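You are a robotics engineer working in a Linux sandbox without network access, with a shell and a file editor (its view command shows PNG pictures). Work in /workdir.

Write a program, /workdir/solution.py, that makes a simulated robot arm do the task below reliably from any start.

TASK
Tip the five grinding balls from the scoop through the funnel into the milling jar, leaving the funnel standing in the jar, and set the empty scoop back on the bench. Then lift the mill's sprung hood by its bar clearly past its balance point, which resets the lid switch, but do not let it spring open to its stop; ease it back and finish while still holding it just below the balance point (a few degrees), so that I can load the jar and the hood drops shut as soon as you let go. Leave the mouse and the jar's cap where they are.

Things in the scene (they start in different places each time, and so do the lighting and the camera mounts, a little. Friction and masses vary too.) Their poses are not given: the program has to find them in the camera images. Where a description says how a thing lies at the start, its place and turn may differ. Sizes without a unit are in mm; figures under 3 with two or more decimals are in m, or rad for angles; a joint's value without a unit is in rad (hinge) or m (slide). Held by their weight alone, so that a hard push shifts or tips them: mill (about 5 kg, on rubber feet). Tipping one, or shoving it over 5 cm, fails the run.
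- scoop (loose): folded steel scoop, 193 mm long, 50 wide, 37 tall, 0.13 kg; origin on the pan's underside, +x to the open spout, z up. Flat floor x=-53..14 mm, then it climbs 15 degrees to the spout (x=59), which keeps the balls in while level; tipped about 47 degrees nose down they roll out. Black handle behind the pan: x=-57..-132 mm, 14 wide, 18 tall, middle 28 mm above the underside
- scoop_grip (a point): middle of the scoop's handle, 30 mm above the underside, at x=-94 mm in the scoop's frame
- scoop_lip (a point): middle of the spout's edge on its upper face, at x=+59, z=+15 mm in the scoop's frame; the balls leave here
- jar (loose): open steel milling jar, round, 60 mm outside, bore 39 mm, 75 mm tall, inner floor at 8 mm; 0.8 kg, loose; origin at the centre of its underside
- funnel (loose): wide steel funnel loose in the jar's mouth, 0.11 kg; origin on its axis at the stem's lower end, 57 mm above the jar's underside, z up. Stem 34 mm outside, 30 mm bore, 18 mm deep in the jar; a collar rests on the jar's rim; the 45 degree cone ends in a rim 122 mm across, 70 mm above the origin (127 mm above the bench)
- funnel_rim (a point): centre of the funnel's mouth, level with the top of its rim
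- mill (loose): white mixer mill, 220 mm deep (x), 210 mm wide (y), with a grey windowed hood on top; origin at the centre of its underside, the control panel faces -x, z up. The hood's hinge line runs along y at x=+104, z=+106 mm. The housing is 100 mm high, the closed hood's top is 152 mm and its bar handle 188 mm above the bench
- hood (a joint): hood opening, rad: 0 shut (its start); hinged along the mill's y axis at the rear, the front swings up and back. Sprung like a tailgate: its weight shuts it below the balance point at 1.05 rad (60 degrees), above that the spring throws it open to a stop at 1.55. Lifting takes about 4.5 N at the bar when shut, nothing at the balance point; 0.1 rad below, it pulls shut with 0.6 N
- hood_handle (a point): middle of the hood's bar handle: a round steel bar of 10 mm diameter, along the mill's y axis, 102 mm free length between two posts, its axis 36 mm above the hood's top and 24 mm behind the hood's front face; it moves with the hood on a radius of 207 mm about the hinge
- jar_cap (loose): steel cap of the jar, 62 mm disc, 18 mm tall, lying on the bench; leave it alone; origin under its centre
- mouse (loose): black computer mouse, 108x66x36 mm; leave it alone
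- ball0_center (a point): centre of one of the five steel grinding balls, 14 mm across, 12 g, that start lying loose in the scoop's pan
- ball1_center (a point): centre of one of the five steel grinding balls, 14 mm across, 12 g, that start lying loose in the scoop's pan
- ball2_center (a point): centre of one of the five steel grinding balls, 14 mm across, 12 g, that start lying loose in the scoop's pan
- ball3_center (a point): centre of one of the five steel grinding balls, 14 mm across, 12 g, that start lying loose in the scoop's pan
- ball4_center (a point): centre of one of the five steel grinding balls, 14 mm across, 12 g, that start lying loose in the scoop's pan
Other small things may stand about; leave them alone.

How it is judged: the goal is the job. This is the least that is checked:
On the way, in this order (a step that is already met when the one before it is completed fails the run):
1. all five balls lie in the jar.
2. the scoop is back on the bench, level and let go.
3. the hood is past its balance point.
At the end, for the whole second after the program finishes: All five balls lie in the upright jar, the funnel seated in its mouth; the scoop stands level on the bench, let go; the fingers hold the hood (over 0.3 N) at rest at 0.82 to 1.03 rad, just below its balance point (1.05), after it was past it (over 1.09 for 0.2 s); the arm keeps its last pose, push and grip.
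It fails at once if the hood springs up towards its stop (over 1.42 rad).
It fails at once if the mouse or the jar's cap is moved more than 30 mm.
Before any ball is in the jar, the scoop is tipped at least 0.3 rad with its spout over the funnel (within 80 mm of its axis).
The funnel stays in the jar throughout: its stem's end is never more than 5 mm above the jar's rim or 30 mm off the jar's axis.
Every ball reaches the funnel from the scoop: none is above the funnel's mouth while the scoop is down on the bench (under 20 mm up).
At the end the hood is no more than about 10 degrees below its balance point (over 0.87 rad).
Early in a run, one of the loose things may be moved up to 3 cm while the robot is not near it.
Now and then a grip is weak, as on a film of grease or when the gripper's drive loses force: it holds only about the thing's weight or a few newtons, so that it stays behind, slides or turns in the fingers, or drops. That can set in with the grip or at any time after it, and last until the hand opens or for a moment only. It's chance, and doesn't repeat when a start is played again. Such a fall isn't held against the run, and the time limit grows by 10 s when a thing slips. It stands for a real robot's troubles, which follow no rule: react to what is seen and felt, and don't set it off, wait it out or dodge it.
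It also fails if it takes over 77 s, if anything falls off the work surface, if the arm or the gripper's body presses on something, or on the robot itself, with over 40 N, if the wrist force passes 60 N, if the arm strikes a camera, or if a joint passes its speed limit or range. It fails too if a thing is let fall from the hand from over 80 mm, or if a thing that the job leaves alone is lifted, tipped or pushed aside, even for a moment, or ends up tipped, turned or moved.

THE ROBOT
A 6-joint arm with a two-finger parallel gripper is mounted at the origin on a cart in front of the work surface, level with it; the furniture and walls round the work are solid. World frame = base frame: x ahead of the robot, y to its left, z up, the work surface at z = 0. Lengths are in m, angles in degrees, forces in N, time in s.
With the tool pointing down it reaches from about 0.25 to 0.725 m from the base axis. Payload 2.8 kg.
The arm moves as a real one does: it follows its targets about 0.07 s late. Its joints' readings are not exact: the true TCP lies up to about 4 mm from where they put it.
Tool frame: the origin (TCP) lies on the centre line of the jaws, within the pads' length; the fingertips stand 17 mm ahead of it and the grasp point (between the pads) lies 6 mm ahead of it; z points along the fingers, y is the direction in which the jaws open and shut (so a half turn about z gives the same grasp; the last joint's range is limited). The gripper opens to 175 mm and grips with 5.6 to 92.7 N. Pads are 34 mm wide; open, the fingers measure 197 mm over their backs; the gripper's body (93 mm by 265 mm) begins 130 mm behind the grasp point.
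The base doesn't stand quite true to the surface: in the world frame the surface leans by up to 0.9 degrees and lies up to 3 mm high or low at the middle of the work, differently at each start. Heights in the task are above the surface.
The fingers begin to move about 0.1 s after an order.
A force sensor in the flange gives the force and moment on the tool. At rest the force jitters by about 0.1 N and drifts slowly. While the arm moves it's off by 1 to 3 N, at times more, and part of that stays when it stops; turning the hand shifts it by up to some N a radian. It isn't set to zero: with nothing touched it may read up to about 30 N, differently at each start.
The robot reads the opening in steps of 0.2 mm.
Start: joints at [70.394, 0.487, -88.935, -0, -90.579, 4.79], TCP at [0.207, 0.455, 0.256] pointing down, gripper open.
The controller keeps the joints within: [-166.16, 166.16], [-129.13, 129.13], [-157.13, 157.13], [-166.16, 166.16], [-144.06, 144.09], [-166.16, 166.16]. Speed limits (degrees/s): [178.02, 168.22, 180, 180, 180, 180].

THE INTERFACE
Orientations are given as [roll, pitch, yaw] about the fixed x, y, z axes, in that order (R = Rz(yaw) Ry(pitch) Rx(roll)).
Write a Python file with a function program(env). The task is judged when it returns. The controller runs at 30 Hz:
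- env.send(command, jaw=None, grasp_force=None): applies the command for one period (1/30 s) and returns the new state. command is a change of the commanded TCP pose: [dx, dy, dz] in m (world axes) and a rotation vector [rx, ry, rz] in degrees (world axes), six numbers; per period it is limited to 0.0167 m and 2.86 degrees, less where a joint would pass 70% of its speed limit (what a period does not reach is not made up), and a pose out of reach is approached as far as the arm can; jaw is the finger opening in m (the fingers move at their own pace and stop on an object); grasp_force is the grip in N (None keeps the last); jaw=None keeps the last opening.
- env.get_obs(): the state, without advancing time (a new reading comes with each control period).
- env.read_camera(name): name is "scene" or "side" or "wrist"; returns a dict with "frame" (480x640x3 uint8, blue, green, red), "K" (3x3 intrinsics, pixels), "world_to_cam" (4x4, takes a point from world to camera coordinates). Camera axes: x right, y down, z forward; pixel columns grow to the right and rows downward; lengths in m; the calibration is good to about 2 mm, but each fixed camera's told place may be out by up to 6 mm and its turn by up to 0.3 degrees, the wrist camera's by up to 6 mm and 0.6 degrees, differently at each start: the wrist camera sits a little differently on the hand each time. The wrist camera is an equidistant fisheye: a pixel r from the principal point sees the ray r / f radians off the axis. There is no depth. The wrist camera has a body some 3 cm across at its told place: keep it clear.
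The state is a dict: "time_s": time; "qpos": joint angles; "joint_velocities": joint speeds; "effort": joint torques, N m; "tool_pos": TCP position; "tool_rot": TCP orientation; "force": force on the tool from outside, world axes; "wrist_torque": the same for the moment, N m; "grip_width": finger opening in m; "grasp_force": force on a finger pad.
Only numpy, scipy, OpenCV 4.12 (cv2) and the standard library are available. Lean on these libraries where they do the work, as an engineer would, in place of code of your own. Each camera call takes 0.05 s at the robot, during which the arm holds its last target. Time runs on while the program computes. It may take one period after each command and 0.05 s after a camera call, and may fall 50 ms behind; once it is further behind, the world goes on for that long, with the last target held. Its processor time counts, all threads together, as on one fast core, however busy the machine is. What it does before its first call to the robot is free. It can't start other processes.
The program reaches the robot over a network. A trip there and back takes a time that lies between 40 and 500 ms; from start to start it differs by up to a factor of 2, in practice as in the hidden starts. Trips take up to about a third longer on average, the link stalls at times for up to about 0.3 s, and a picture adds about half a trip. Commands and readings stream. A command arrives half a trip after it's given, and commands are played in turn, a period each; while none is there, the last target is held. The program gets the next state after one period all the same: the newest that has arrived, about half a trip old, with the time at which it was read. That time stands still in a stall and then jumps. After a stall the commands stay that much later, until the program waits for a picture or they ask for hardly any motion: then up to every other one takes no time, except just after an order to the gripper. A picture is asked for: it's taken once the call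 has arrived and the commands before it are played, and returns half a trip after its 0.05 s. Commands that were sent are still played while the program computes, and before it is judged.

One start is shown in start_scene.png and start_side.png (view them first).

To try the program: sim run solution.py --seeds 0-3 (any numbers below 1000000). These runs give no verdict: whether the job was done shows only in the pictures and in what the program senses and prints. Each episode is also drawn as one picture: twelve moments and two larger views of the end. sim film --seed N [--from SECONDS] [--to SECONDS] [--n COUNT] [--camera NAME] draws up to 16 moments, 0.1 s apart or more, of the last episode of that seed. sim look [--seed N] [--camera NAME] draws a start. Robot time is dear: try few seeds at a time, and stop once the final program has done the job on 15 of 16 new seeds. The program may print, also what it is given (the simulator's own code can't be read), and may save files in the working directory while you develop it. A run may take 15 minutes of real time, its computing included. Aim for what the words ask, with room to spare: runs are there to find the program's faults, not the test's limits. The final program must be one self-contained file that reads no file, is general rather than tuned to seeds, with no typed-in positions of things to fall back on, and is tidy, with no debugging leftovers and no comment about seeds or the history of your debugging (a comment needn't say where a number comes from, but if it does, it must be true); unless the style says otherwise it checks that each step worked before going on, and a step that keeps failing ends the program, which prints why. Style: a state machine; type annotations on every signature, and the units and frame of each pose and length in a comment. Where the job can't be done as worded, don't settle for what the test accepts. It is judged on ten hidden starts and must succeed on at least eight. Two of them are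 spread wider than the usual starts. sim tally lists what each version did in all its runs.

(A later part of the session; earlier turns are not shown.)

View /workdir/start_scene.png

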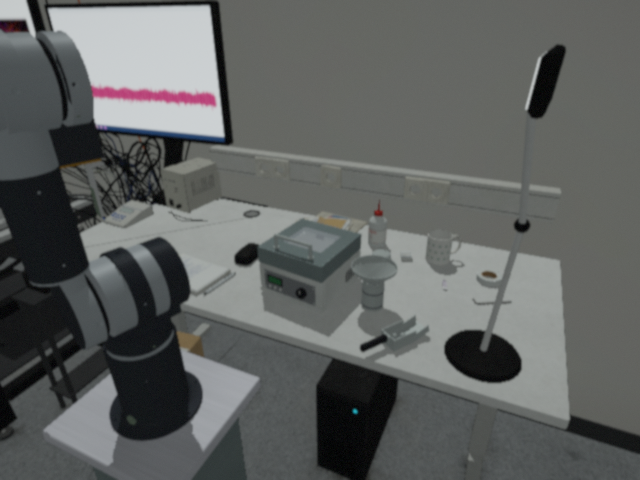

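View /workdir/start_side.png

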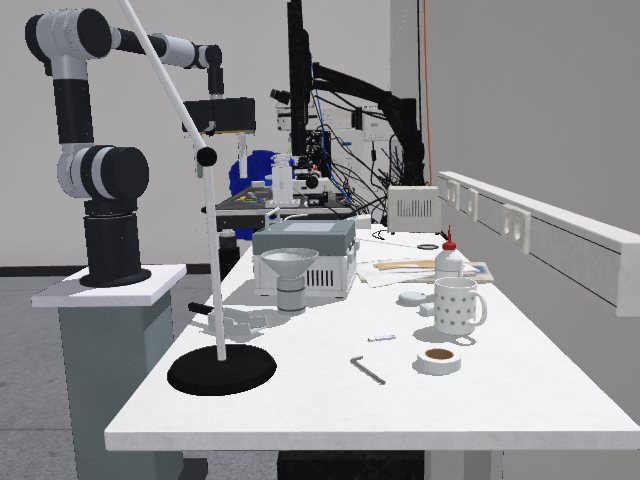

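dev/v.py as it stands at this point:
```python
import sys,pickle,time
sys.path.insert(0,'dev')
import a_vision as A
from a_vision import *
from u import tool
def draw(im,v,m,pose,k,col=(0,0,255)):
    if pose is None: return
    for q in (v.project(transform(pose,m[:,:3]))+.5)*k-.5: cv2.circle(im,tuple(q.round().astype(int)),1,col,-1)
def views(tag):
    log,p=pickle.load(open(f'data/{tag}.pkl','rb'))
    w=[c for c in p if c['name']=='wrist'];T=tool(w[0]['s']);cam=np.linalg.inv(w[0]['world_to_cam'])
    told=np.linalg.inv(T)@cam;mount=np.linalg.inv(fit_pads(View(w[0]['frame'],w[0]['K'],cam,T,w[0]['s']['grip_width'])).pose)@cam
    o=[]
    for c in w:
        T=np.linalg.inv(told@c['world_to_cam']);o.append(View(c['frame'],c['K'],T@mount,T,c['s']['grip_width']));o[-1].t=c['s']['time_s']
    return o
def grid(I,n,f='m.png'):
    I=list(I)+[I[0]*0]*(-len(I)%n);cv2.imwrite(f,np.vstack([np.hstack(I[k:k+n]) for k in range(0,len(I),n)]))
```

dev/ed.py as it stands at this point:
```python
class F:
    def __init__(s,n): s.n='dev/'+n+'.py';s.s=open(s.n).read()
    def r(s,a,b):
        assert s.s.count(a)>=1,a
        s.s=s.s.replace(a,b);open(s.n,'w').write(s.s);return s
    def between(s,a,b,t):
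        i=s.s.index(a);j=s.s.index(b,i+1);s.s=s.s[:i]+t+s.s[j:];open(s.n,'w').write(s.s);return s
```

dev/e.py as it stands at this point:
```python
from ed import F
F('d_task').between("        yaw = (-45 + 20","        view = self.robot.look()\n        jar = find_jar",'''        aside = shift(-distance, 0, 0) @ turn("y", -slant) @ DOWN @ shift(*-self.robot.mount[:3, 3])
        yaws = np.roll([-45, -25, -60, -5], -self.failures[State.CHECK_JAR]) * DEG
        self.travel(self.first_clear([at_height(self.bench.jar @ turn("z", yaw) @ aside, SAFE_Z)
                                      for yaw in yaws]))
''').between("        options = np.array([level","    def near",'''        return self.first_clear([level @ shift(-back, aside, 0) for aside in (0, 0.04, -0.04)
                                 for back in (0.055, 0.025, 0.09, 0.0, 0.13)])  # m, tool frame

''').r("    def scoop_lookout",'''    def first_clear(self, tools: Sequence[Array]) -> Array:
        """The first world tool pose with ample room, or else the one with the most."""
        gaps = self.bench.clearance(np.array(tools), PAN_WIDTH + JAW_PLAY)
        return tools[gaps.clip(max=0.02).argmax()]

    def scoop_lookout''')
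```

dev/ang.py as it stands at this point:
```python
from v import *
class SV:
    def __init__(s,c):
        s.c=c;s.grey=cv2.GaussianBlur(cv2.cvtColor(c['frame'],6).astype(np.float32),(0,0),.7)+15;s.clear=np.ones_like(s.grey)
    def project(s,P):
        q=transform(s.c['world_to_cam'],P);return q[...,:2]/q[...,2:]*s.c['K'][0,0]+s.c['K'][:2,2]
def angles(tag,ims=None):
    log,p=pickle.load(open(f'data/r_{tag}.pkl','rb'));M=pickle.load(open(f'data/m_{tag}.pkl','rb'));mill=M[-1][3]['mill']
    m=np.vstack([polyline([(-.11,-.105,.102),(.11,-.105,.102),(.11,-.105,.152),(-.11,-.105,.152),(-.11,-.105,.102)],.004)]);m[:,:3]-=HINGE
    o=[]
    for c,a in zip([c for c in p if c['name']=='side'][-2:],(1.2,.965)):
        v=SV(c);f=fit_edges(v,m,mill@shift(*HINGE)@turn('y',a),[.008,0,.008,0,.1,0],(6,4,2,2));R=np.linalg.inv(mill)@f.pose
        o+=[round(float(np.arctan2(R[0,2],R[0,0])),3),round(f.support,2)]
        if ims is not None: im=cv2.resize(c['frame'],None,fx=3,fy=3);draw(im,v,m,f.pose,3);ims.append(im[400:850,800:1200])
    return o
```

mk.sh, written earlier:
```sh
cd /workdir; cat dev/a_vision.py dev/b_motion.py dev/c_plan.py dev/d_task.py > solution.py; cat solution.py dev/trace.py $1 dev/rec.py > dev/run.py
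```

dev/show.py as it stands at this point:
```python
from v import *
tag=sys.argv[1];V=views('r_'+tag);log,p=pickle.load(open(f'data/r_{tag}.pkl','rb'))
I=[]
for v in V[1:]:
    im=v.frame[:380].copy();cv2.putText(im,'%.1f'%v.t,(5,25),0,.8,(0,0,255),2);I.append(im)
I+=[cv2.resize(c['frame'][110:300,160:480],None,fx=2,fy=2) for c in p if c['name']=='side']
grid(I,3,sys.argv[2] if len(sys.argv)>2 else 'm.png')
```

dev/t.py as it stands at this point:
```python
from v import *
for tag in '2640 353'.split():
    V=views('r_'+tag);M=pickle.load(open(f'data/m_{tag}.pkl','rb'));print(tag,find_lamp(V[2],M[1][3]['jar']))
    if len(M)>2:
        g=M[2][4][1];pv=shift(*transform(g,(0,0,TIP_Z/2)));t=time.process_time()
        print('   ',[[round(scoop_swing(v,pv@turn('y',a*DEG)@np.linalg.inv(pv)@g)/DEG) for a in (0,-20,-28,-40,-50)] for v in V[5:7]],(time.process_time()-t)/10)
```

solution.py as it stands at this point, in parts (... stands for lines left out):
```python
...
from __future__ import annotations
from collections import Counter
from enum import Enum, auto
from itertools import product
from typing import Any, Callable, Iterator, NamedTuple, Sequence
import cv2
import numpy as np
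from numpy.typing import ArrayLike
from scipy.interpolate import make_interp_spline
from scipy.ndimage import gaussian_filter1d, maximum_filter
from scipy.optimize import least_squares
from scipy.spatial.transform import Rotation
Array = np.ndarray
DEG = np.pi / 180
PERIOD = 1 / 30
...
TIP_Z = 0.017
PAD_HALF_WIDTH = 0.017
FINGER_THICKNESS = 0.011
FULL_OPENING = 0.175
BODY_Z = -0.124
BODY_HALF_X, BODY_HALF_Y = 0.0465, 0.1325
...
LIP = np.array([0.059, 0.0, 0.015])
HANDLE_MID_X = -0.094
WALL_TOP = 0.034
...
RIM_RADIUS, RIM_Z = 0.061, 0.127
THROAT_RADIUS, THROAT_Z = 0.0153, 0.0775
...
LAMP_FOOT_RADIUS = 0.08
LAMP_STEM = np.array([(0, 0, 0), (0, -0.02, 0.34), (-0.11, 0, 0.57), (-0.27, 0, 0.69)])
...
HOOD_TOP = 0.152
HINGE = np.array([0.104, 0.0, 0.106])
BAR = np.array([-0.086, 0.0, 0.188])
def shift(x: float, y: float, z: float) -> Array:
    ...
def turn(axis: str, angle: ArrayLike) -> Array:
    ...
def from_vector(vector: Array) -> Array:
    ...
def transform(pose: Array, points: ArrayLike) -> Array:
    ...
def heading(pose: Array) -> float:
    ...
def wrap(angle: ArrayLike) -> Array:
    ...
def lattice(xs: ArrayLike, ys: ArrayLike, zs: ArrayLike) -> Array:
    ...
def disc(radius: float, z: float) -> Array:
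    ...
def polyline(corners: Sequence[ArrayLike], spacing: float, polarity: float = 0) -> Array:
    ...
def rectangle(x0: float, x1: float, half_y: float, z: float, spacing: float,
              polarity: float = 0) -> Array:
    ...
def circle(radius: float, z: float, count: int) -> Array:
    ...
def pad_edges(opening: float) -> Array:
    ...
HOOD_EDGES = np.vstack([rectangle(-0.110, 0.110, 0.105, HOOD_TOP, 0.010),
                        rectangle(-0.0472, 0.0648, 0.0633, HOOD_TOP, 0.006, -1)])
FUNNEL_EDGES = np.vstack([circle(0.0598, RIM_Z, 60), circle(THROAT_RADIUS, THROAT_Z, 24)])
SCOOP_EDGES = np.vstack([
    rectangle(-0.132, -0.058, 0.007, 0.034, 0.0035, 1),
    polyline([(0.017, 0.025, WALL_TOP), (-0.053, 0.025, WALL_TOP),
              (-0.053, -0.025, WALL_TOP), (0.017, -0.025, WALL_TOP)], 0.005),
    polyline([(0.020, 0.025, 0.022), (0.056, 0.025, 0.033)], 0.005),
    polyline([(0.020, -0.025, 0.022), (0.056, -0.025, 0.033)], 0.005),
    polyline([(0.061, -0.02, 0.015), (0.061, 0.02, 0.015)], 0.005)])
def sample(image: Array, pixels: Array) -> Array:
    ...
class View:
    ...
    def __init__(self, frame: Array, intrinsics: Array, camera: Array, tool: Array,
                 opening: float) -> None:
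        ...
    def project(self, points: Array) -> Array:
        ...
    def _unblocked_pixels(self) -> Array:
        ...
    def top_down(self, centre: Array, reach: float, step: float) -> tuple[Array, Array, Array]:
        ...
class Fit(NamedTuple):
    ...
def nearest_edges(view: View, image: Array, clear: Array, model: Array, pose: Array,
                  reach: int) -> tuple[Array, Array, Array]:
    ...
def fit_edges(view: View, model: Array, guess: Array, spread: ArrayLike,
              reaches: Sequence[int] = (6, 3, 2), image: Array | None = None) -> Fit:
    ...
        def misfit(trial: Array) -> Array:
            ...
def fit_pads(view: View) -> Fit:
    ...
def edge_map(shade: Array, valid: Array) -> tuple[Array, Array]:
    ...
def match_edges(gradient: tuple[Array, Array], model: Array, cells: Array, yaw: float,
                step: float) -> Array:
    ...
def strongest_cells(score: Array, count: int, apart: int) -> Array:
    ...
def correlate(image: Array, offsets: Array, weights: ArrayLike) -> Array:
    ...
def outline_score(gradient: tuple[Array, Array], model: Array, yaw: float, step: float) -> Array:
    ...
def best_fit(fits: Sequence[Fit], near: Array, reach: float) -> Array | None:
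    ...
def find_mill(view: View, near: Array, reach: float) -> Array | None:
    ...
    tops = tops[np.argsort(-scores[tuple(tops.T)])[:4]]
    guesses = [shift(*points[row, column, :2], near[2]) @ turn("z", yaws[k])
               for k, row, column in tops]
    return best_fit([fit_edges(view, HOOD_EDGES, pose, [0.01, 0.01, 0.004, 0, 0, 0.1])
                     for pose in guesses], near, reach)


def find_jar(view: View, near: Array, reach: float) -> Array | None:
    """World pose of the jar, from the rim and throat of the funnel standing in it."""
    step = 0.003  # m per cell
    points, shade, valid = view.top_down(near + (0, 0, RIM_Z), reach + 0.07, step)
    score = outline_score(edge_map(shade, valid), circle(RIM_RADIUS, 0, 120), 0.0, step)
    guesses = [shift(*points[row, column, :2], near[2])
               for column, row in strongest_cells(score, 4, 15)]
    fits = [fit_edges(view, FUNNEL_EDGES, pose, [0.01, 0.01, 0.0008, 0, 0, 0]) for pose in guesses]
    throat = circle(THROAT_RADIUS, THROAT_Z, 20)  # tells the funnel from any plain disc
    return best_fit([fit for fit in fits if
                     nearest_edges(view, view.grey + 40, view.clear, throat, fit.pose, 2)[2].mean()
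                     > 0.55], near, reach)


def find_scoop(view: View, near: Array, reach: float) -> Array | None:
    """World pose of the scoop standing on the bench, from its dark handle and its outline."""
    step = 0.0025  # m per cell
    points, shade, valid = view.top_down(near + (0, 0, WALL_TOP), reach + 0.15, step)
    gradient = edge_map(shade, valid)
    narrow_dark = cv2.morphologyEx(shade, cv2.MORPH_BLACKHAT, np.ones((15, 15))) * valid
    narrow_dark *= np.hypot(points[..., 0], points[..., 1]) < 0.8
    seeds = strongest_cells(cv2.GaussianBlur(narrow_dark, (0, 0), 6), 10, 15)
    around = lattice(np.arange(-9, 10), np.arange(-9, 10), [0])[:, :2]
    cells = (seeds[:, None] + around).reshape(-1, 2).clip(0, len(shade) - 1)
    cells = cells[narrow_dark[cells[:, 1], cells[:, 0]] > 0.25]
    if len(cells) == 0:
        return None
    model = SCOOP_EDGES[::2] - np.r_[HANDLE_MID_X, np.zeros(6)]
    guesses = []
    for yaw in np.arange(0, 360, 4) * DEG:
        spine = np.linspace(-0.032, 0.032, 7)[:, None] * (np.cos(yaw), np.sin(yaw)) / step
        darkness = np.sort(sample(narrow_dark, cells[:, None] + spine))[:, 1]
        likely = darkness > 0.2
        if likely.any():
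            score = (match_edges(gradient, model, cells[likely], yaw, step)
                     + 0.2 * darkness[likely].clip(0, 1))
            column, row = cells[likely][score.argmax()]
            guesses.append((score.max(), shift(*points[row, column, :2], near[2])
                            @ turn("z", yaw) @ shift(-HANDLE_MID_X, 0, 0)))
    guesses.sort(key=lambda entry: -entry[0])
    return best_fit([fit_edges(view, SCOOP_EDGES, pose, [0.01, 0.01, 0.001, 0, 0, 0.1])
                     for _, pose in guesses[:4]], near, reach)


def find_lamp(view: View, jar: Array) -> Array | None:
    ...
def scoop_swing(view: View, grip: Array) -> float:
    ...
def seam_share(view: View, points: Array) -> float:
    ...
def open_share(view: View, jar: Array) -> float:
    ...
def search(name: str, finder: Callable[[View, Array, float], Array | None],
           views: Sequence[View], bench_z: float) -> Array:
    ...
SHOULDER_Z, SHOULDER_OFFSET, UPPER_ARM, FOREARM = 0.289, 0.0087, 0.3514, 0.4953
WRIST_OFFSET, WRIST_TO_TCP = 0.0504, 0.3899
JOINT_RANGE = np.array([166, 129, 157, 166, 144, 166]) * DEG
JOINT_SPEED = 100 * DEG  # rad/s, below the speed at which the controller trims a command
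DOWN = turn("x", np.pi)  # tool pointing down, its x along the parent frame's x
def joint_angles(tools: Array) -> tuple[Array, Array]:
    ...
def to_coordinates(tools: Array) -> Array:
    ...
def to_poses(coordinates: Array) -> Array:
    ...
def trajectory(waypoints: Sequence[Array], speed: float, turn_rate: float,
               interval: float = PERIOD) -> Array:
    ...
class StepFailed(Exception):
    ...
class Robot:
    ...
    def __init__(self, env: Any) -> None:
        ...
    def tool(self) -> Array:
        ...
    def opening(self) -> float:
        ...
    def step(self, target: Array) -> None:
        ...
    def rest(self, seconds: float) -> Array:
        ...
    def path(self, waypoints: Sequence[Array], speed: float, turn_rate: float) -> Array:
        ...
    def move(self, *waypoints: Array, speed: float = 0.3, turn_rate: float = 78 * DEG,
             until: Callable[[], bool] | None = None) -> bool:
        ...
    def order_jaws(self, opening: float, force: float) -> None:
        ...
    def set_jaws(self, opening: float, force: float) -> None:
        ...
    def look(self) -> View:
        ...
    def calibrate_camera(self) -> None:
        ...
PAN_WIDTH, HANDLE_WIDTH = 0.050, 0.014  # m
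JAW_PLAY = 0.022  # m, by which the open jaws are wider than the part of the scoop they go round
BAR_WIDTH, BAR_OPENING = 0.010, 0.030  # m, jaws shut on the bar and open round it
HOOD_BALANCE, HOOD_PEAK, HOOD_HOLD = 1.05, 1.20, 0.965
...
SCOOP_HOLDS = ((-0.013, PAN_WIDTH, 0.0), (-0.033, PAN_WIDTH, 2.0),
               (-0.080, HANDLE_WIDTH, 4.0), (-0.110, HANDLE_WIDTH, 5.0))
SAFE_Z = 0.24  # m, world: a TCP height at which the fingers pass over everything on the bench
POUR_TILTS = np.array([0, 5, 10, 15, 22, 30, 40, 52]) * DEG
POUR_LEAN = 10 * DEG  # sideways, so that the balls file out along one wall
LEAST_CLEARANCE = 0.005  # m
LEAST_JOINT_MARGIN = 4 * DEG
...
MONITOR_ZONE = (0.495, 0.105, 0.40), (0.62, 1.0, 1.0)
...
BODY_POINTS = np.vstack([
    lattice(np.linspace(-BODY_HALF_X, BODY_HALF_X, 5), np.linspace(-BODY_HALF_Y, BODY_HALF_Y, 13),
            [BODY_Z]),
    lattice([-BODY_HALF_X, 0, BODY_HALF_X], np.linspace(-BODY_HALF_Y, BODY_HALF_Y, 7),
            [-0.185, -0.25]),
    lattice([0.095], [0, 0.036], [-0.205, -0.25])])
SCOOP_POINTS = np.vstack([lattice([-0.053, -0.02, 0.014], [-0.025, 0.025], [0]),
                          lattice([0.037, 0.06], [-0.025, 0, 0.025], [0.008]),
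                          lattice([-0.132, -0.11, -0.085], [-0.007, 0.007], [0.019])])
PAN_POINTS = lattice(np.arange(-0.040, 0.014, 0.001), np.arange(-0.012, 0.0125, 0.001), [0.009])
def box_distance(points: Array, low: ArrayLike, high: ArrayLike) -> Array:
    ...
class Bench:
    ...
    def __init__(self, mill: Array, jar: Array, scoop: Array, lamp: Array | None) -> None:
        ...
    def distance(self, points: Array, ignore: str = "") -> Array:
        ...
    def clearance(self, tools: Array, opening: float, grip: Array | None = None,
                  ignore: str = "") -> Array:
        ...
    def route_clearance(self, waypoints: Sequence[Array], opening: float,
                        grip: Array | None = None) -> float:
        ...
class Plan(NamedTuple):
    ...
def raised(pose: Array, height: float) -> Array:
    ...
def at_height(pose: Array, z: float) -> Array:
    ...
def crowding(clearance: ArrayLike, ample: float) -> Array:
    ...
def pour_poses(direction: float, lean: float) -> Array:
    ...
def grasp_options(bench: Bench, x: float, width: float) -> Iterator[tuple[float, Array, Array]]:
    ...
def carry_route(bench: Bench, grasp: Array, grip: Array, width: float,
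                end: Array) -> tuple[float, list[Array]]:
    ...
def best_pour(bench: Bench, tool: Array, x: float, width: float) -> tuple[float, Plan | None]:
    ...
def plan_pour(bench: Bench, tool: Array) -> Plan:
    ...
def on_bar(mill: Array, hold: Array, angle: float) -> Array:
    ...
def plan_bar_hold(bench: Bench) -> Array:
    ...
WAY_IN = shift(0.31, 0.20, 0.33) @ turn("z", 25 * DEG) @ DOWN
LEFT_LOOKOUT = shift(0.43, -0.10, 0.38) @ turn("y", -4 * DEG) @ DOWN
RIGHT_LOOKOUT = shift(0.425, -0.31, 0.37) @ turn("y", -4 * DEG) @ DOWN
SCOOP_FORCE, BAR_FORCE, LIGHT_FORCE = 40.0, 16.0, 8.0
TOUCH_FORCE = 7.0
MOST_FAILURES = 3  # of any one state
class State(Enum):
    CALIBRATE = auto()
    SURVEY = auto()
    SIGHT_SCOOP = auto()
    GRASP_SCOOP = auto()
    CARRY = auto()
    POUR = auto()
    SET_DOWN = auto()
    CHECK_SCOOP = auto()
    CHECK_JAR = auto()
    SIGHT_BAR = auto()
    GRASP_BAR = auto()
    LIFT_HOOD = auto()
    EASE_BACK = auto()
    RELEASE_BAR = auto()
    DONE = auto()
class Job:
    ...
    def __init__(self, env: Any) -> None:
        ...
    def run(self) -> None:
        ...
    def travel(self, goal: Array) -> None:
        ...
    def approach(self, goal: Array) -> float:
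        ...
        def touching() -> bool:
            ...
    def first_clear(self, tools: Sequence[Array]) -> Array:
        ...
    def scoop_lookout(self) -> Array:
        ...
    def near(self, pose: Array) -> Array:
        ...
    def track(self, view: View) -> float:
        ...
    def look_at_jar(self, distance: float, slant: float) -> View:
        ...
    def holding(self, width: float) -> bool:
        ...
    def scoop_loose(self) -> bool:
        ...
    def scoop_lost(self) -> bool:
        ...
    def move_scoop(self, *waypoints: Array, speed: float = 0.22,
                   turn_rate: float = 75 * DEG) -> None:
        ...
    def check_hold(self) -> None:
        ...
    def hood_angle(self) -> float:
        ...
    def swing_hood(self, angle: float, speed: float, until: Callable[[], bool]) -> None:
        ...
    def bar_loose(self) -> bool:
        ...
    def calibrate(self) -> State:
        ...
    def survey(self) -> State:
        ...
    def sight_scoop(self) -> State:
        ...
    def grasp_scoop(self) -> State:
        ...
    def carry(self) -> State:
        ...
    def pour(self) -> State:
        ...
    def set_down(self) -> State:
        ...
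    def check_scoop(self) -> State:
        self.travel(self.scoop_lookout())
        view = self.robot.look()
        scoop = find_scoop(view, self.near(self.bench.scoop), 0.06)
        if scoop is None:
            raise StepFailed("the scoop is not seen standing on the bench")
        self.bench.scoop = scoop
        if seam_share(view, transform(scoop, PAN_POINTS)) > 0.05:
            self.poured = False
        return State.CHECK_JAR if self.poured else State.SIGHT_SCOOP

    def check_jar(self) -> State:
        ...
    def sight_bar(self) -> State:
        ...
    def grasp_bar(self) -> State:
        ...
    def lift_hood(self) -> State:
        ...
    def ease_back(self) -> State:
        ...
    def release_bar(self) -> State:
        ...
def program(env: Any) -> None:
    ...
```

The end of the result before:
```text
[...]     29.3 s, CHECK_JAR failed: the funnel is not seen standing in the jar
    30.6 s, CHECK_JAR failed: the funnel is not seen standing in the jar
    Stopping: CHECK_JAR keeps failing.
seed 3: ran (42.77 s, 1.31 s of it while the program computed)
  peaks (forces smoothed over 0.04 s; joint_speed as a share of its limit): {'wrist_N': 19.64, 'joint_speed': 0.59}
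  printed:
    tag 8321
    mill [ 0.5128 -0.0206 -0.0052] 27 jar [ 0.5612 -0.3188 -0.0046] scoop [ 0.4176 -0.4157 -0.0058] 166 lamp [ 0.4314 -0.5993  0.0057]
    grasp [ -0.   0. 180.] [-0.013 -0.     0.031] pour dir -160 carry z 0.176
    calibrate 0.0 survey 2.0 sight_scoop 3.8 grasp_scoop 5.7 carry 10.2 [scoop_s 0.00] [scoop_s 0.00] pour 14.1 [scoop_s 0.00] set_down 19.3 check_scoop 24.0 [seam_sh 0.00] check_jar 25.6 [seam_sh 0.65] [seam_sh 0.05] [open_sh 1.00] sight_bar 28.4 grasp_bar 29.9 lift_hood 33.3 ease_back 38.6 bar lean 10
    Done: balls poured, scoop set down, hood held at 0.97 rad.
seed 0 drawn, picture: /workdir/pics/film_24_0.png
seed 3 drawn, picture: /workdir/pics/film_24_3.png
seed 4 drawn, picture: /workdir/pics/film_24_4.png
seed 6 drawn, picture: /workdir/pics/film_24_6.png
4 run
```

```bash
cd /workdir; python3 dev/show.py 9160; cat > dev/t.py <<'E'
from v import *
_f=A.fit_edges
def f(v,m,*a):
    r=_f(v,m,*a);th=circle(THROAT_RADIUS, THROAT_Z, 20);print(r.pose[:3,3].round(3),round(r.support,2),[nearest_edges(v, v.grey + k, v.clear, th, r.pose, 2)[2].mean() for k in (0,40)]);return r
V=views('r_9160');A.fit_edges=f
for v in V[-3:]: find_jar(v,np.array([.6057,-.3467,.001]),.04);print()
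E
python3 dev/t.py
```

View /workdir/m.png

```text
[ 0.608 -0.347  0.001] 0.76 [np.float64(0.65), np.float64(0.25)]
[ 0.502 -0.391  0.001] 0.15 [np.float64(0.0), np.float64(0.0)]
[ 0.56  -0.241  0.001] 0.19 [np.float64(0.4), np.float64(0.35)]
[ 0.689 -0.245  0.001] 0.2 [np.float64(0.45), np.float64(0.45)]

[ 0.607 -0.347  0.   ] 0.77 [np.float64(0.9), np.float64(0.55)]
[ 0.508 -0.415  0.001] 0.19 [np.float64(0.1), np.float64(0.1)]
[ 0.564 -0.455  0.001] 0.14 [np.float64(0.1), np.float64(0.1)]
[ 0.688 -0.261  0.001] 0.13 [np.float64(0.15), np.float64(0.05)]

[ 0.609 -0.347  0.001] 0.8 [np.float64(0.7), np.float64(0.15)]
[ 0.504 -0.403  0.001] 0.19 [np.float64(0.15), np.float64(0.15)]
[ 0.678 -0.395  0.001] 0.18 [np.float64(0.2), np.float64(0.2)]
[ 0.588 -0.458  0.001] 0.07 [np.float64(0.0), np.float64(0.0)]
```

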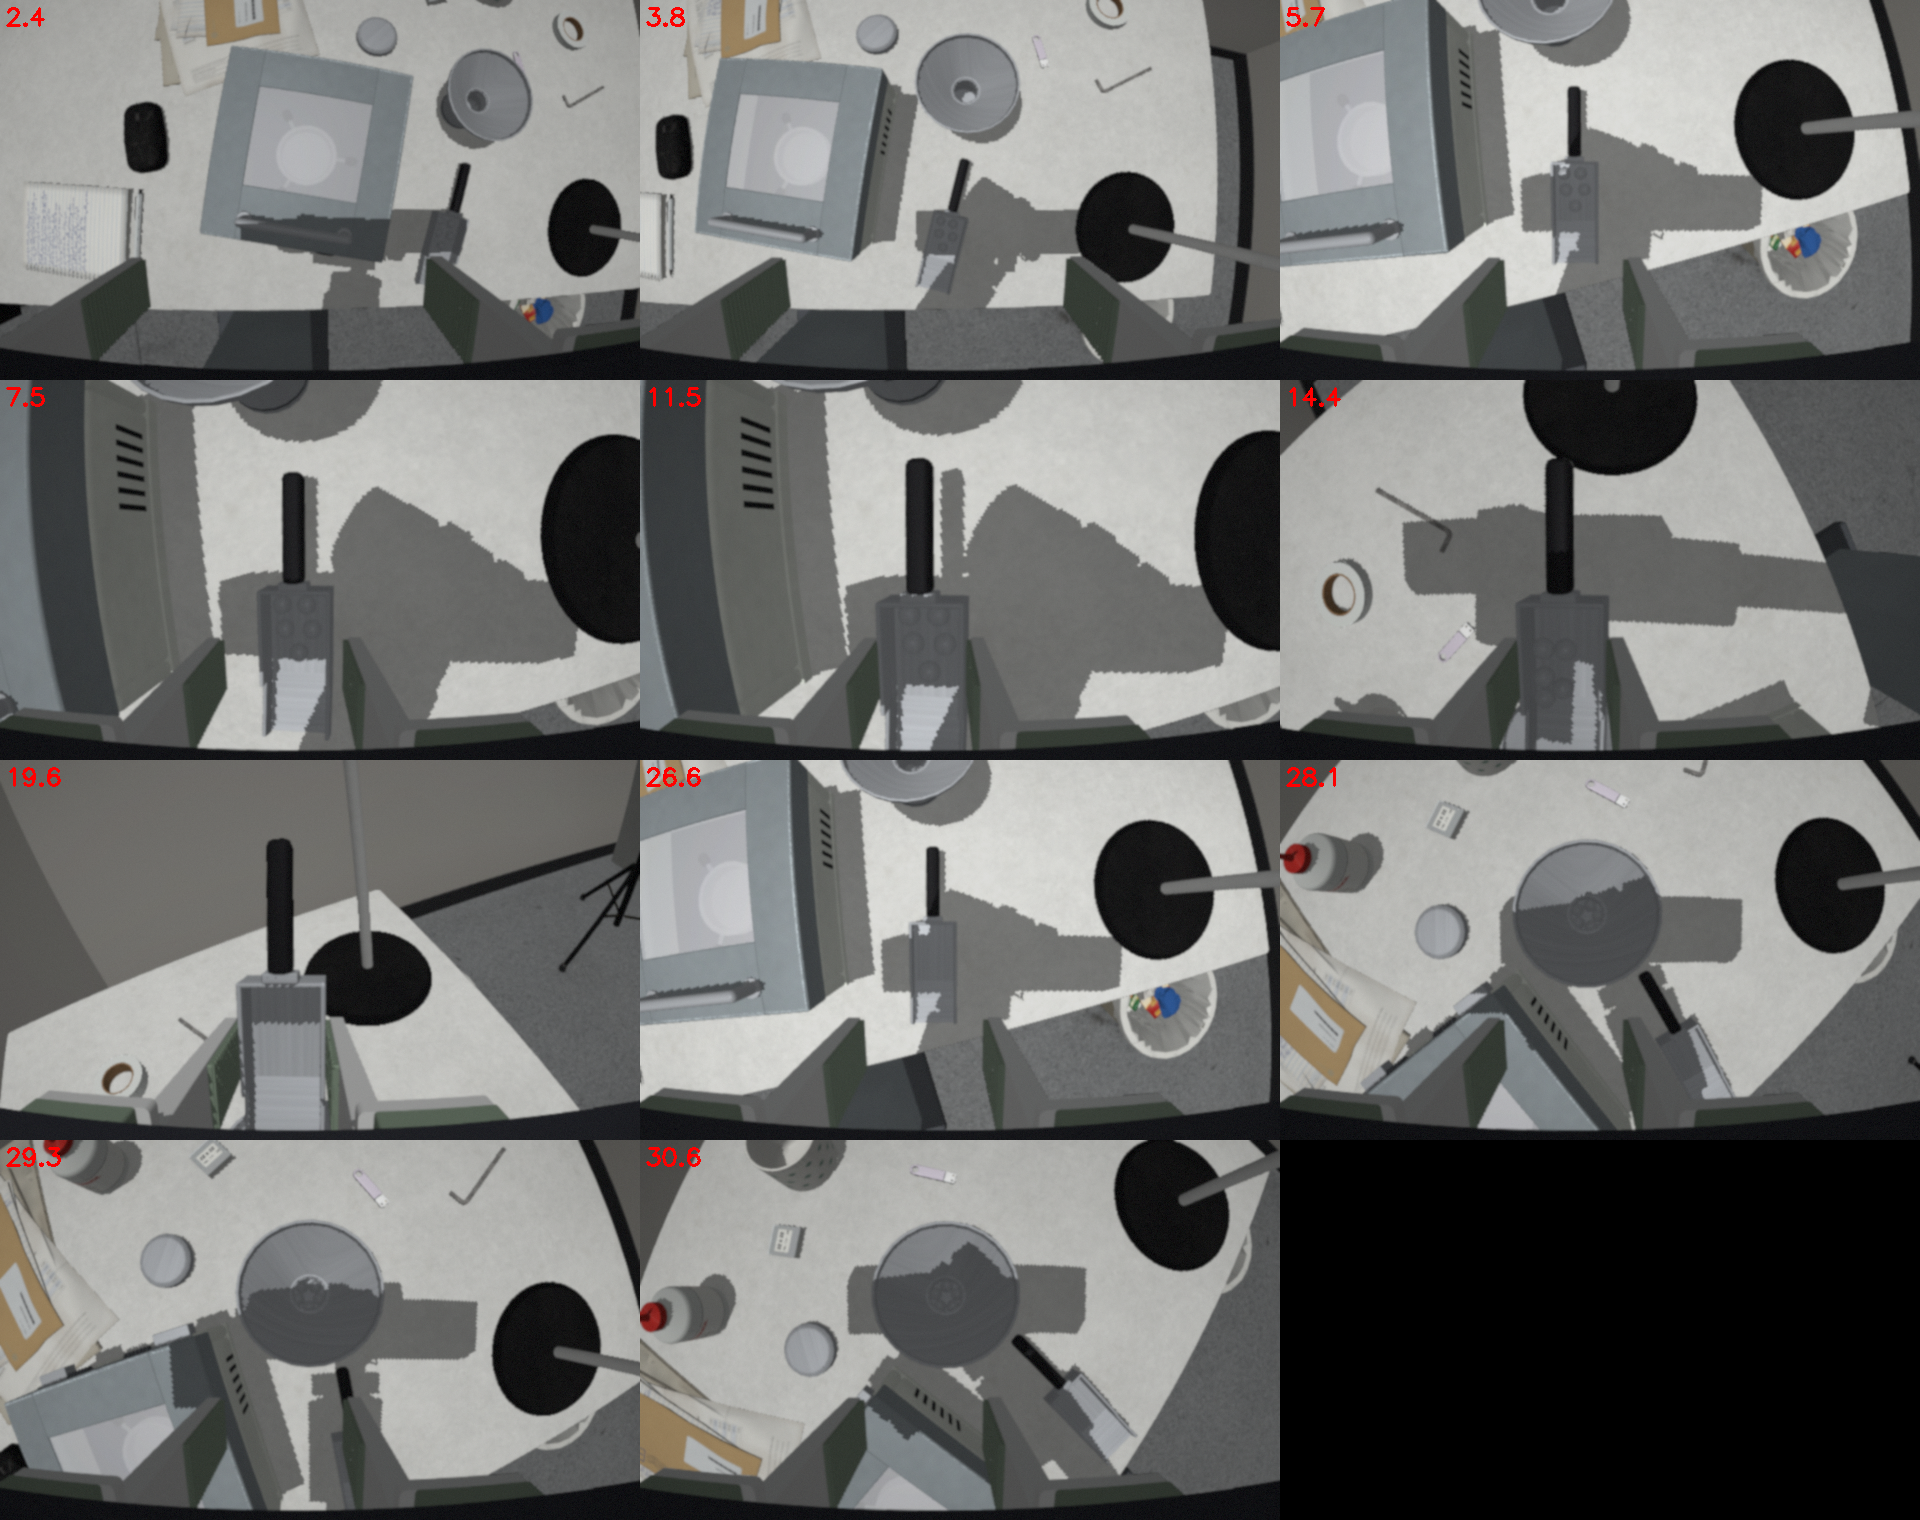

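```bash
cd /workdir; cat > dev/e.py <<'E'
from ed import F
F('a_vision').between("    throat = circle(THROAT_RADIUS, THROAT_Z, 20)","def find_scoop",'''    if reach > 0.1:  # a wide search also meets the lamp's foot, which looks the same size
        fits = [fit for fit in fits if not plain_dark_disc(view, fit.pose)]
    return best_fit(fits, near, reach)


''').r("def find_jar(",'''def plain_dark_disc(view: View, jar: Array) -> bool:
    """Whether the funnel of a supposed jar (world pose) is much darker than the bench and has no throat."""
    cone = sample(view.shade, view.project(transform(jar, circle(0.04, 0.1, 24)[None, :, :3])))
    throat = nearest_edges(view, view.grey + 40, view.clear, FUNNEL_EDGES[-24:], jar, 2)[2]
    return bool(np.median(cone) < np.percentile(view.shade, 85) - 0.7 and throat.mean() < 0.5)


def find_jar(''')
F('d_task').r('''PAN_POINTS)) > 0.05:
            self.poured = False
''','''PAN_POINTS)) > 0.15 and self.poured:
            self.poured = False
            raise StepFailed("there are still balls in the scoop")
''')
E
python3 dev/e.py; sh dev/mk.sh; cat > dev/t.py <<'E'
from v import *
import glob
V=views('r_9160')
for v in V[-3:]: j=find_jar(v,np.array([.6057,-.3467,.001]),.04);print(seam_share(v,transform(j,disc(.012,.015))))
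M=pickle.load(open('data/m_9160.pkl','rb'));print(seam_share(V[3],transform(M[2][3]['scoop'],lattice(np.arange(-0.040, 0.014, 0.001), np.arange(-0.012, 0.0125, 0.001), [0.009]))))
for f in glob.glob('data/r_*.pkl'):
    V=views(f[5:-4]);print([search('f',find_jar,[v],-.002)[:2,3].round(3) for v in V[1:3]])
E
python3 dev/t.py && timeout 3000 sim run dev/run.py --seeds 10-17 | grep -v drawn
```

```text
0.4416475972540046
0.528604118993135
0.5080091533180778
0.3244444444444444
[array([ 0.558, -0.299]), array([ 0.557, -0.3  ])]
[array([ 0.564, -0.317]), array([ 0.562, -0.319])]
[array([ 0.628, -0.345]), array([ 0.626, -0.346])]
[array([ 0.609, -0.346]), array([ 0.607, -0.347])]
[array([ 0.652, -0.285]), array([ 0.649, -0.285])]
[array([ 0.594, -0.381]), array([ 0.591, -0.38 ])]
[array([ 0.596, -0.296]), array([ 0.593, -0.298])]
[array([ 0.564, -0.395]), array([ 0.561, -0.396])]
[array([ 0.529, -0.45 ]), array([ 0.526, -0.45 ])]
[array([ 0.585, -0.404]), array([ 0.582, -0.405])]
seed 10: ran (43.3 s, 1.13 s of it while the program computed)
  peaks (forces smoothed over 0.04 s; joint_speed as a share of its limit): {'wrist_N': 10.02, 'joint_speed': 0.57}
  printed:
    tag 5909
    mill [ 0.538  -0.0601 -0.001 ] -2 jar [ 0.5863 -0.3262 -0.0009] scoop [ 0.4321 -0.3913 -0.0012] -50 lamp [ 0.4284 -0.597   0.0104]
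    grasp [-0.  0. -0.] [-0.013  0.     0.031] pour dir 40 carry z 0.18
    calibrate 0.0 survey 2.0 sight_scoop 3.8 grasp_scoop 5.9 carry 10.5 [scoop_s 0.00] [scoop_s 0.00] pour 14.3 [scoop_s 0.00] set_down 19.5 check_scoop 24.4 [seam_sh 0.00] check_jar 26.1 [seam_sh 0.56] [seam_sh 0.02] [open_sh 1.00] sight_bar 28.8 grasp_bar 30.5 lift_hood 33.9 ease_back 39.2 bar lean 0
    Done: balls poured, scoop set down, hood held at 0.97 rad.
seed 11: ran (43.68 s, 1.41 s of it while the program computed)
  peaks (forces smoothed over 0.04 s; joint_speed as a share of its limit): {'wrist_N': 19.15, 'joint_speed': 0.55}
  printed:
    tag 13779
    mill [ 0.4992 -0.1485 -0.0076] -26 jar [ 0.5763 -0.4195 -0.0071] scoop [ 0.4476 -0.3737 -0.0077] 43 lamp [ 0.4296 -0.604   0.0071]
    grasp [-0.  0.  0.] [-0.013  0.     0.031] pour dir 80 carry z 0.174
    calibrate 0.0 survey 2.0 sight_scoop 3.8 grasp_scoop 5.9 carry 10.6 [scoop_s 0.00] [scoop_s 0.00] pour 14.1 [scoop_s 0.00] set_down 19.2 check_scoop 23.8 [seam_sh 0.02] check_jar 25.5 [seam_sh 0.72] [seam_sh 0.02] [open_sh 1.00] sight_bar 28.9 grasp_bar 30.8 lift_hood 34.3 ease_back 39.5 bar lean 0
    Done: balls poured, scoop set down, hood held at 0.97 rad.
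seed 12: ran (42.6 s, 1.89 s of it while the program computed)
  peaks (forces smoothed over 0.04 s; joint_speed as a share of its limit): {'wrist_N': 19.92, 'joint_speed': 0.57}
  printed:
    tag 7184
    mill [ 0.5113 -0.032  -0.0041] 9 jar [ 0.5437 -0.266  -0.0038] scoop [ 0.4875 -0.3391 -0.0043] 130 lamp [ 0.424  -0.5997  0.0055]
    grasp [ -0.   0. 180.] [-0.08  -0.     0.031] pour dir 100 carry z 0.177
    calibrate 0.0 survey 2.0 sight_scoop 3.8 grasp_scoop 6.1 carry 11.2 [scoop_s 0.00] [scoop_s 0.00] pour 14.4 [scoop_s 0.00] set_down 19.5 check_scoop 23.9 [seam_sh 0.00] check_jar 25.6 [seam_sh 0.56] [seam_sh 0.03] [open_sh 1.00] sight_bar 28.2 grasp_bar 29.7 lift_hood 33.2 ease_back 38.5 bar lean 0
    Done: balls poured, scoop set down, hood held at 0.97 rad.
seed 13: ran (42.85 s, 1.37 s of it while the program computed)
  peaks (forces smoothed over 0.04 s; joint_speed as a share of its limit): {'wrist_N': 16.37, 'joint_speed': 0.53}
  printed:
    tag 4408
    mill [ 0.5205 -0.0486 -0.0026] 11 jar [ 0.6055 -0.3144 -0.0024] scoop [ 0.4741 -0.3198 -0.0028] 64 lamp [ 0.4319 -0.6026  0.009 ]
    grasp [ -0.   0. 180.] [-0.013 -0.     0.031] pour dir 40 carry z 0.179
    calibrate 0.0 survey 2.0 sight_scoop 3.8 grasp_scoop 6.7 carry 11.2 [scoop_s 0.00] [scoop_s 0.00] pour 14.3 [scoop_s 0.00] set_down 19.5 check_scoop 23.7 [seam_sh 0.02] check_jar 25.3 [seam_sh 0.59] [seam_sh 0.00] [open_sh 1.00] sight_bar 28.5 grasp_bar 30.0 lift_hood 33.4 ease_back 38.7 bar lean 0
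    Done: balls poured, scoop set down, hood held at 0.97 rad.
seed 14: ran (42.7 s, 1.57 s of it while the program computed)
  peaks (forces smoothed over 0.04 s; joint_speed as a share of its limit): {'wrist_N': 19.92, 'joint_speed': 0.55}
  printed:
    tag 11382
    mill [ 0.5439 -0.0761 -0.0029] 1 jar [ 0.5791 -0.3384 -0.0027] scoop [ 0.4986 -0.4187 -0.0027] -36 lamp [ 0.4281 -0.5981  0.0094]
    grasp [-0.  0.  0.] [-0.033  0.     0.031] pour dir 40 carry z 0.178
    calibrate 0.0 survey 2.0 sight_scoop 3.7 grasp_scoop 5.8 carry 10.5 [scoop_s 0.00] [scoop_s 0.00] pour 14.1 [scoop_s 0.00] set_down 19.2 check_scoop 24.0 [seam_sh 0.01] check_jar 25.6 [seam_sh 0.48] [seam_sh 0.00] [open_sh 1.00] sight_bar 28.3 grasp_bar 29.9 lift_hood 33.4 ease_back 38.7 bar lean 0
    Done: balls poured, scoop set down, hood held at 0.97 rad.
seed 15: ran (48.83 s, 1.77 s of it while the program computed)
  peaks (forces smoothed over 0.04 s; joint_speed as a share of its limit): {'wrist_N': 15.28, 'joint_speed': 0.59}
  printed:
    tag 4049
    mill [ 0.5337  0.0023 -0.0055] 4 jar [ 0.506  -0.4294 -0.0057] scoop [ 0.4414 -0.2154 -0.006 ] 31 lamp [ 0.4253 -0.5987  0.0047]
    grasp [ -0.  20. 180.] [-0.019 -0.     0.034] pour dir -140 carry z 0.178
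    calibrate 0.0 survey 2.0 sight_scoop 3.7 grasp_scoop 7.4 carry 12.2 [scoop_s 0.00] [scoop_s 0.00] pour 17.4 [scoop_s 0.00] set_down 22.6 check_scoop 28.9 [seam_sh 0.00] check_jar 30.6 [seam_sh 0.62] [seam_sh 0.00] [open_sh 1.00] sight_bar 34.3 grasp_bar 36.0 lift_hood 39.4 ease_back 44.7 bar lean 10
    Done: balls poured, scoop set down, hood held at 0.97 rad.
seed 16: ran (42.04 s, 1.19 s of it while the program computed)
  peaks (forces smoothed over 0.04 s; joint_speed as a share of its limit): {'wrist_N': 14.8, 'joint_speed': 0.54}
  printed:
    tag 10095
    mill [ 0.5017 -0.0513 -0.0035] 18 jar [ 0.5874 -0.3132 -0.0033] scoop [ 0.4362 -0.2751 -0.0036] 42 lamp [ 0.4289 -0.6126  0.0084]
    grasp [-0.  0.  0.] [-0.013  0.     0.031] pour dir 40 carry z 0.178
    calibrate 0.0 survey 2.0 sight_scoop 3.7 grasp_scoop 5.6 carry 10.3 [scoop_s 0.00] [scoop_s 0.00] pour 13.5 [scoop_s 0.00] set_down 18.6 check_scoop 22.9 [seam_sh 0.03] check_jar 24.5 [seam_sh 0.52] [seam_sh 0.00] [open_sh 1.00] sight_bar 27.9 grasp_bar 29.3 lift_hood 32.7 ease_back 38.0 bar lean 0
    Done: balls poured, scoop set down, hood held at 0.97 rad.
seed 17: ran (43.85 s, 1.4 s of it while the program computed)
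  peaks (forces smoothed over 0.04 s; joint_speed as a share of its limit): {'wrist_N': 17.68, 'joint_speed': 0.58}
  printed:
    tag 23105
    mill [ 0.5232 -0.048  -0.0021] 4 jar [ 0.5019 -0.4068 -0.0022] scoop [ 0.415  -0.3196 -0.0025] -105 lamp [ 0.4283 -0.6005  0.0091]
    grasp [ -0.   0. 180.] [-0.013 -0.     0.031] pour dir -160 carry z 0.179
    calibrate 0.0 survey 2.0 sight_scoop 3.8 grasp_scoop 6.3 carry 10.8 [scoop_s 0.00] [scoop_s 0.00] pour 14.3 [scoop_s 0.00] set_down 19.5 check_scoop 24.1 [seam_sh 0.00] check_jar 25.6 [seam_sh 0.62] [seam_sh 0.31] [open_sh 1.00] sight_bar 29.5 grasp_bar 31.0 lift_hood 34.5 ease_back 39.7 bar lean 0
    Done: balls poured, scoop set down, hood held at 0.97 rad.
8 run
```

```bash
cd /workdir; cat > dev/audit.py <<'E'
from ang import *
J=[]
for tag in sys.argv[1:]:
    log,p=pickle.load(open(f'data/r_{tag}.pkl','rb'));ML=pickle.load(open(f'data/m_{tag}.pkl','rb'));M={m[0]:m for m in ML};V=views('r_'+tag)
    t=np.array([s['time_s'] for s in log]);F=np.array([s['force'] for s in log]);g=np.array([s['grasp_force'] for s in log]);w=np.array([s['grip_width'] for s in log])
    o=[];t0=0
    for m in ML:
        k=(t>=t0)&(t<=m[1]);d=np.linalg.norm(F[k]-F[k][0],axis=1)
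        if d.max()>10.5:o.append('%s %.0fN@%.1f'%(m[0],d.max(),t[k][d.argmax()]-m[1]))
        if m[0] in('carry','pour','lift_hood','ease_back'):
            k&=t>t0+.4;o.append('g%.0f w%.1f-%.1f'%(g[k].min(),w[k].min()*1e3,w[k].max()*1e3))
        t0=m[1]
    print(tag,angles(tag) if 'ease_back' in M else '',o)
    if 'check_jar' not in M: continue
    v=V[M['check_jar'][2]-2];j=find_jar(v,M['check_jar'][3]['jar'][:3,3],.04)
    print('     jar moved',((j-M['sight_scoop'][3]['jar'])[:2,3]*1e3).round(),'mill',((M['sight_bar'][3]['mill']-M['sight_scoop'][3]['mill'])[:3,3]*1e3).round(),'scoop',((M['sight_scoop'][3]['scoop']-M['survey'][3]['scoop'])[:2,3]*1e3).round())
    im=cv2.normalize(v.top_down(j[:3,3]+(0,0,.015),.024,.048/239)[1],None,0,255,cv2.NORM_MINMAX).astype(np.uint8);im=cv2.createCLAHE(3,(3,3)).apply(im);cv2.putText(im,tag,(2,18),0,.6,0,2);J.append(im)
grid(J,4 if len(J)<13 else 6)
E
python3 dev/audit.py 20706 9230 8321 9186 5909 13779 7184 4408 11382 4049 10095 23105
```

View /workdir/m.png

```text
20706 [1.215, 0.9, 0.961, 0.88] ['g40 w49.9-49.9', 'g40 w49.9-49.9', 'lift_hood 11N@-2.2', 'g16 w8.8-9.1', 'g16 w8.8-8.8']
     jar moved [-2.  1.] mill [ 7. -1.  2.] scoop [0. 1.]
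9230 [1.203, 0.96, 0.975, 0.96] ['g40 w50.2-50.2', 'g40 w49.9-50.2', 'lift_hood 15N@-3.7', 'g16 w9.5-9.6', 'ease_back 11N@-0.2', 'g16 w9.6-9.6']
     jar moved [ 3. -1.] mill [ 7. -2.  4.] scoop [3. 2.]
8321 [1.193, 0.75, 0.949, 0.84] ['g40 w49.9-49.9', 'g40 w49.9-49.9', 'grasp_bar 14N@-0.2', 'lift_hood 11N@-4.2', 'g16 w9.6-9.6', 'g16 w9.6-9.6']
     jar moved [1. 1.] mill [ 5. -0.  3.] scoop [-1. -3.]
9186 [1.196, 0.76, 0.966, 0.91] ['g40 w49.9-49.9', 'g40 w49.9-49.9', 'lift_hood 14N@-4.8', 'g16 w8.8-9.0', 'ease_back 13N@-0.6', 'g16 w8.8-8.8']
     jar moved [ 0. -3.] mill [ 4. -1.  2.] scoop [ 0. -3.]
5909 [1.208, 0.94, 0.976, 0.77] ['g40 w49.9-49.9', 'g40 w49.9-49.9', 'g16 w8.8-9.1', 'ease_back 11N@0.0', 'g16 w8.8-8.8']
     jar moved [ 2. -2.] mill [ 6. -1. -0.] scoop [2. 3.]
13779 [1.188, 0.92, 0.957, 0.91] ['g40 w49.9-49.9', 'g40 w49.9-49.9', 'lift_hood 22N@-4.0', 'g16 w9.6-9.6', 'g16 w9.6-9.6']
     jar moved [-1.  1.] mill [4. 1. 3.] scoop [ 0. -1.]
7184 [1.21, 0.87, 0.965, 0.87] ['g40 w13.7-13.7', 'g40 w13.7-13.7', 'grasp_bar 17N@-0.2', 'lift_hood 13N@-1.9', 'g16 w9.6-9.6', 'ease_back 11N@-0.1', 'g16 w9.6-9.6']
     jar moved [-1. -2.] mill [ 5. -1.  4.] scoop [-0. -2.]
4408 [1.211, 0.87, 0.974, 0.9] ['g19 w49.9-49.9', 'g40 w49.9-49.9', 'set_down 17N@-0.4', 'lift_hood 19N@-3.7', 'g16 w9.6-9.6', 'g16 w9.6-9.6']
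     jar moved [ 1. -1.] mill [ 4. -0.  2.] scoop [ 5. -1.]
11382 [1.207, 0.93, 0.964, 0.97] ['g40 w49.9-49.9', 'g40 w49.9-49.9', 'grasp_bar 19N@-0.2', 'lift_hood 13N@-4.0', 'g16 w9.6-9.6', 'ease_back 12N@-0.4', 'g16 w9.6-9.6']
     jar moved [-1. -2.] mill [ 4. -1.  3.] scoop [-0.  1.]
4049 [1.209, 0.93, 0.967, 0.9] ['g40 w49.9-49.9', 'g40 w49.9-49.9', 'grasp_bar 25N@-0.2', 'lift_hood 12N@-0.6', 'g16 w9.6-9.6', 'g16 w9.6-9.6']
     jar moved [-4.  0.] mill [8. 0. 4.] scoop [6. 3.]
10095 [1.198, 0.97, 0.963, 0.93] ['g40 w49.9-49.9', 'g40 w49.9-49.9', 'grasp_bar 23N@-0.2', 'lift_hood 18N@-3.9', 'g16 w9.6-9.6', 'g16 w9.6-9.6']
     jar moved [-2.  0.] mill [5. 0. 4.] scoop [-2.  4.]
23105 [1.193, 0.92, 0.964, 0.87] ['g40 w49.9-49.9', 'g40 w49.9-49.9', 'lift_hood 19N@-3.9', 'g16 w9.6-9.6', 'ease_back 12N@0.0', 'g16 w9.6-9.6']
     jar moved [-0.  2.] mill [5. 1. 2.] scoop [-0.  0.]
```

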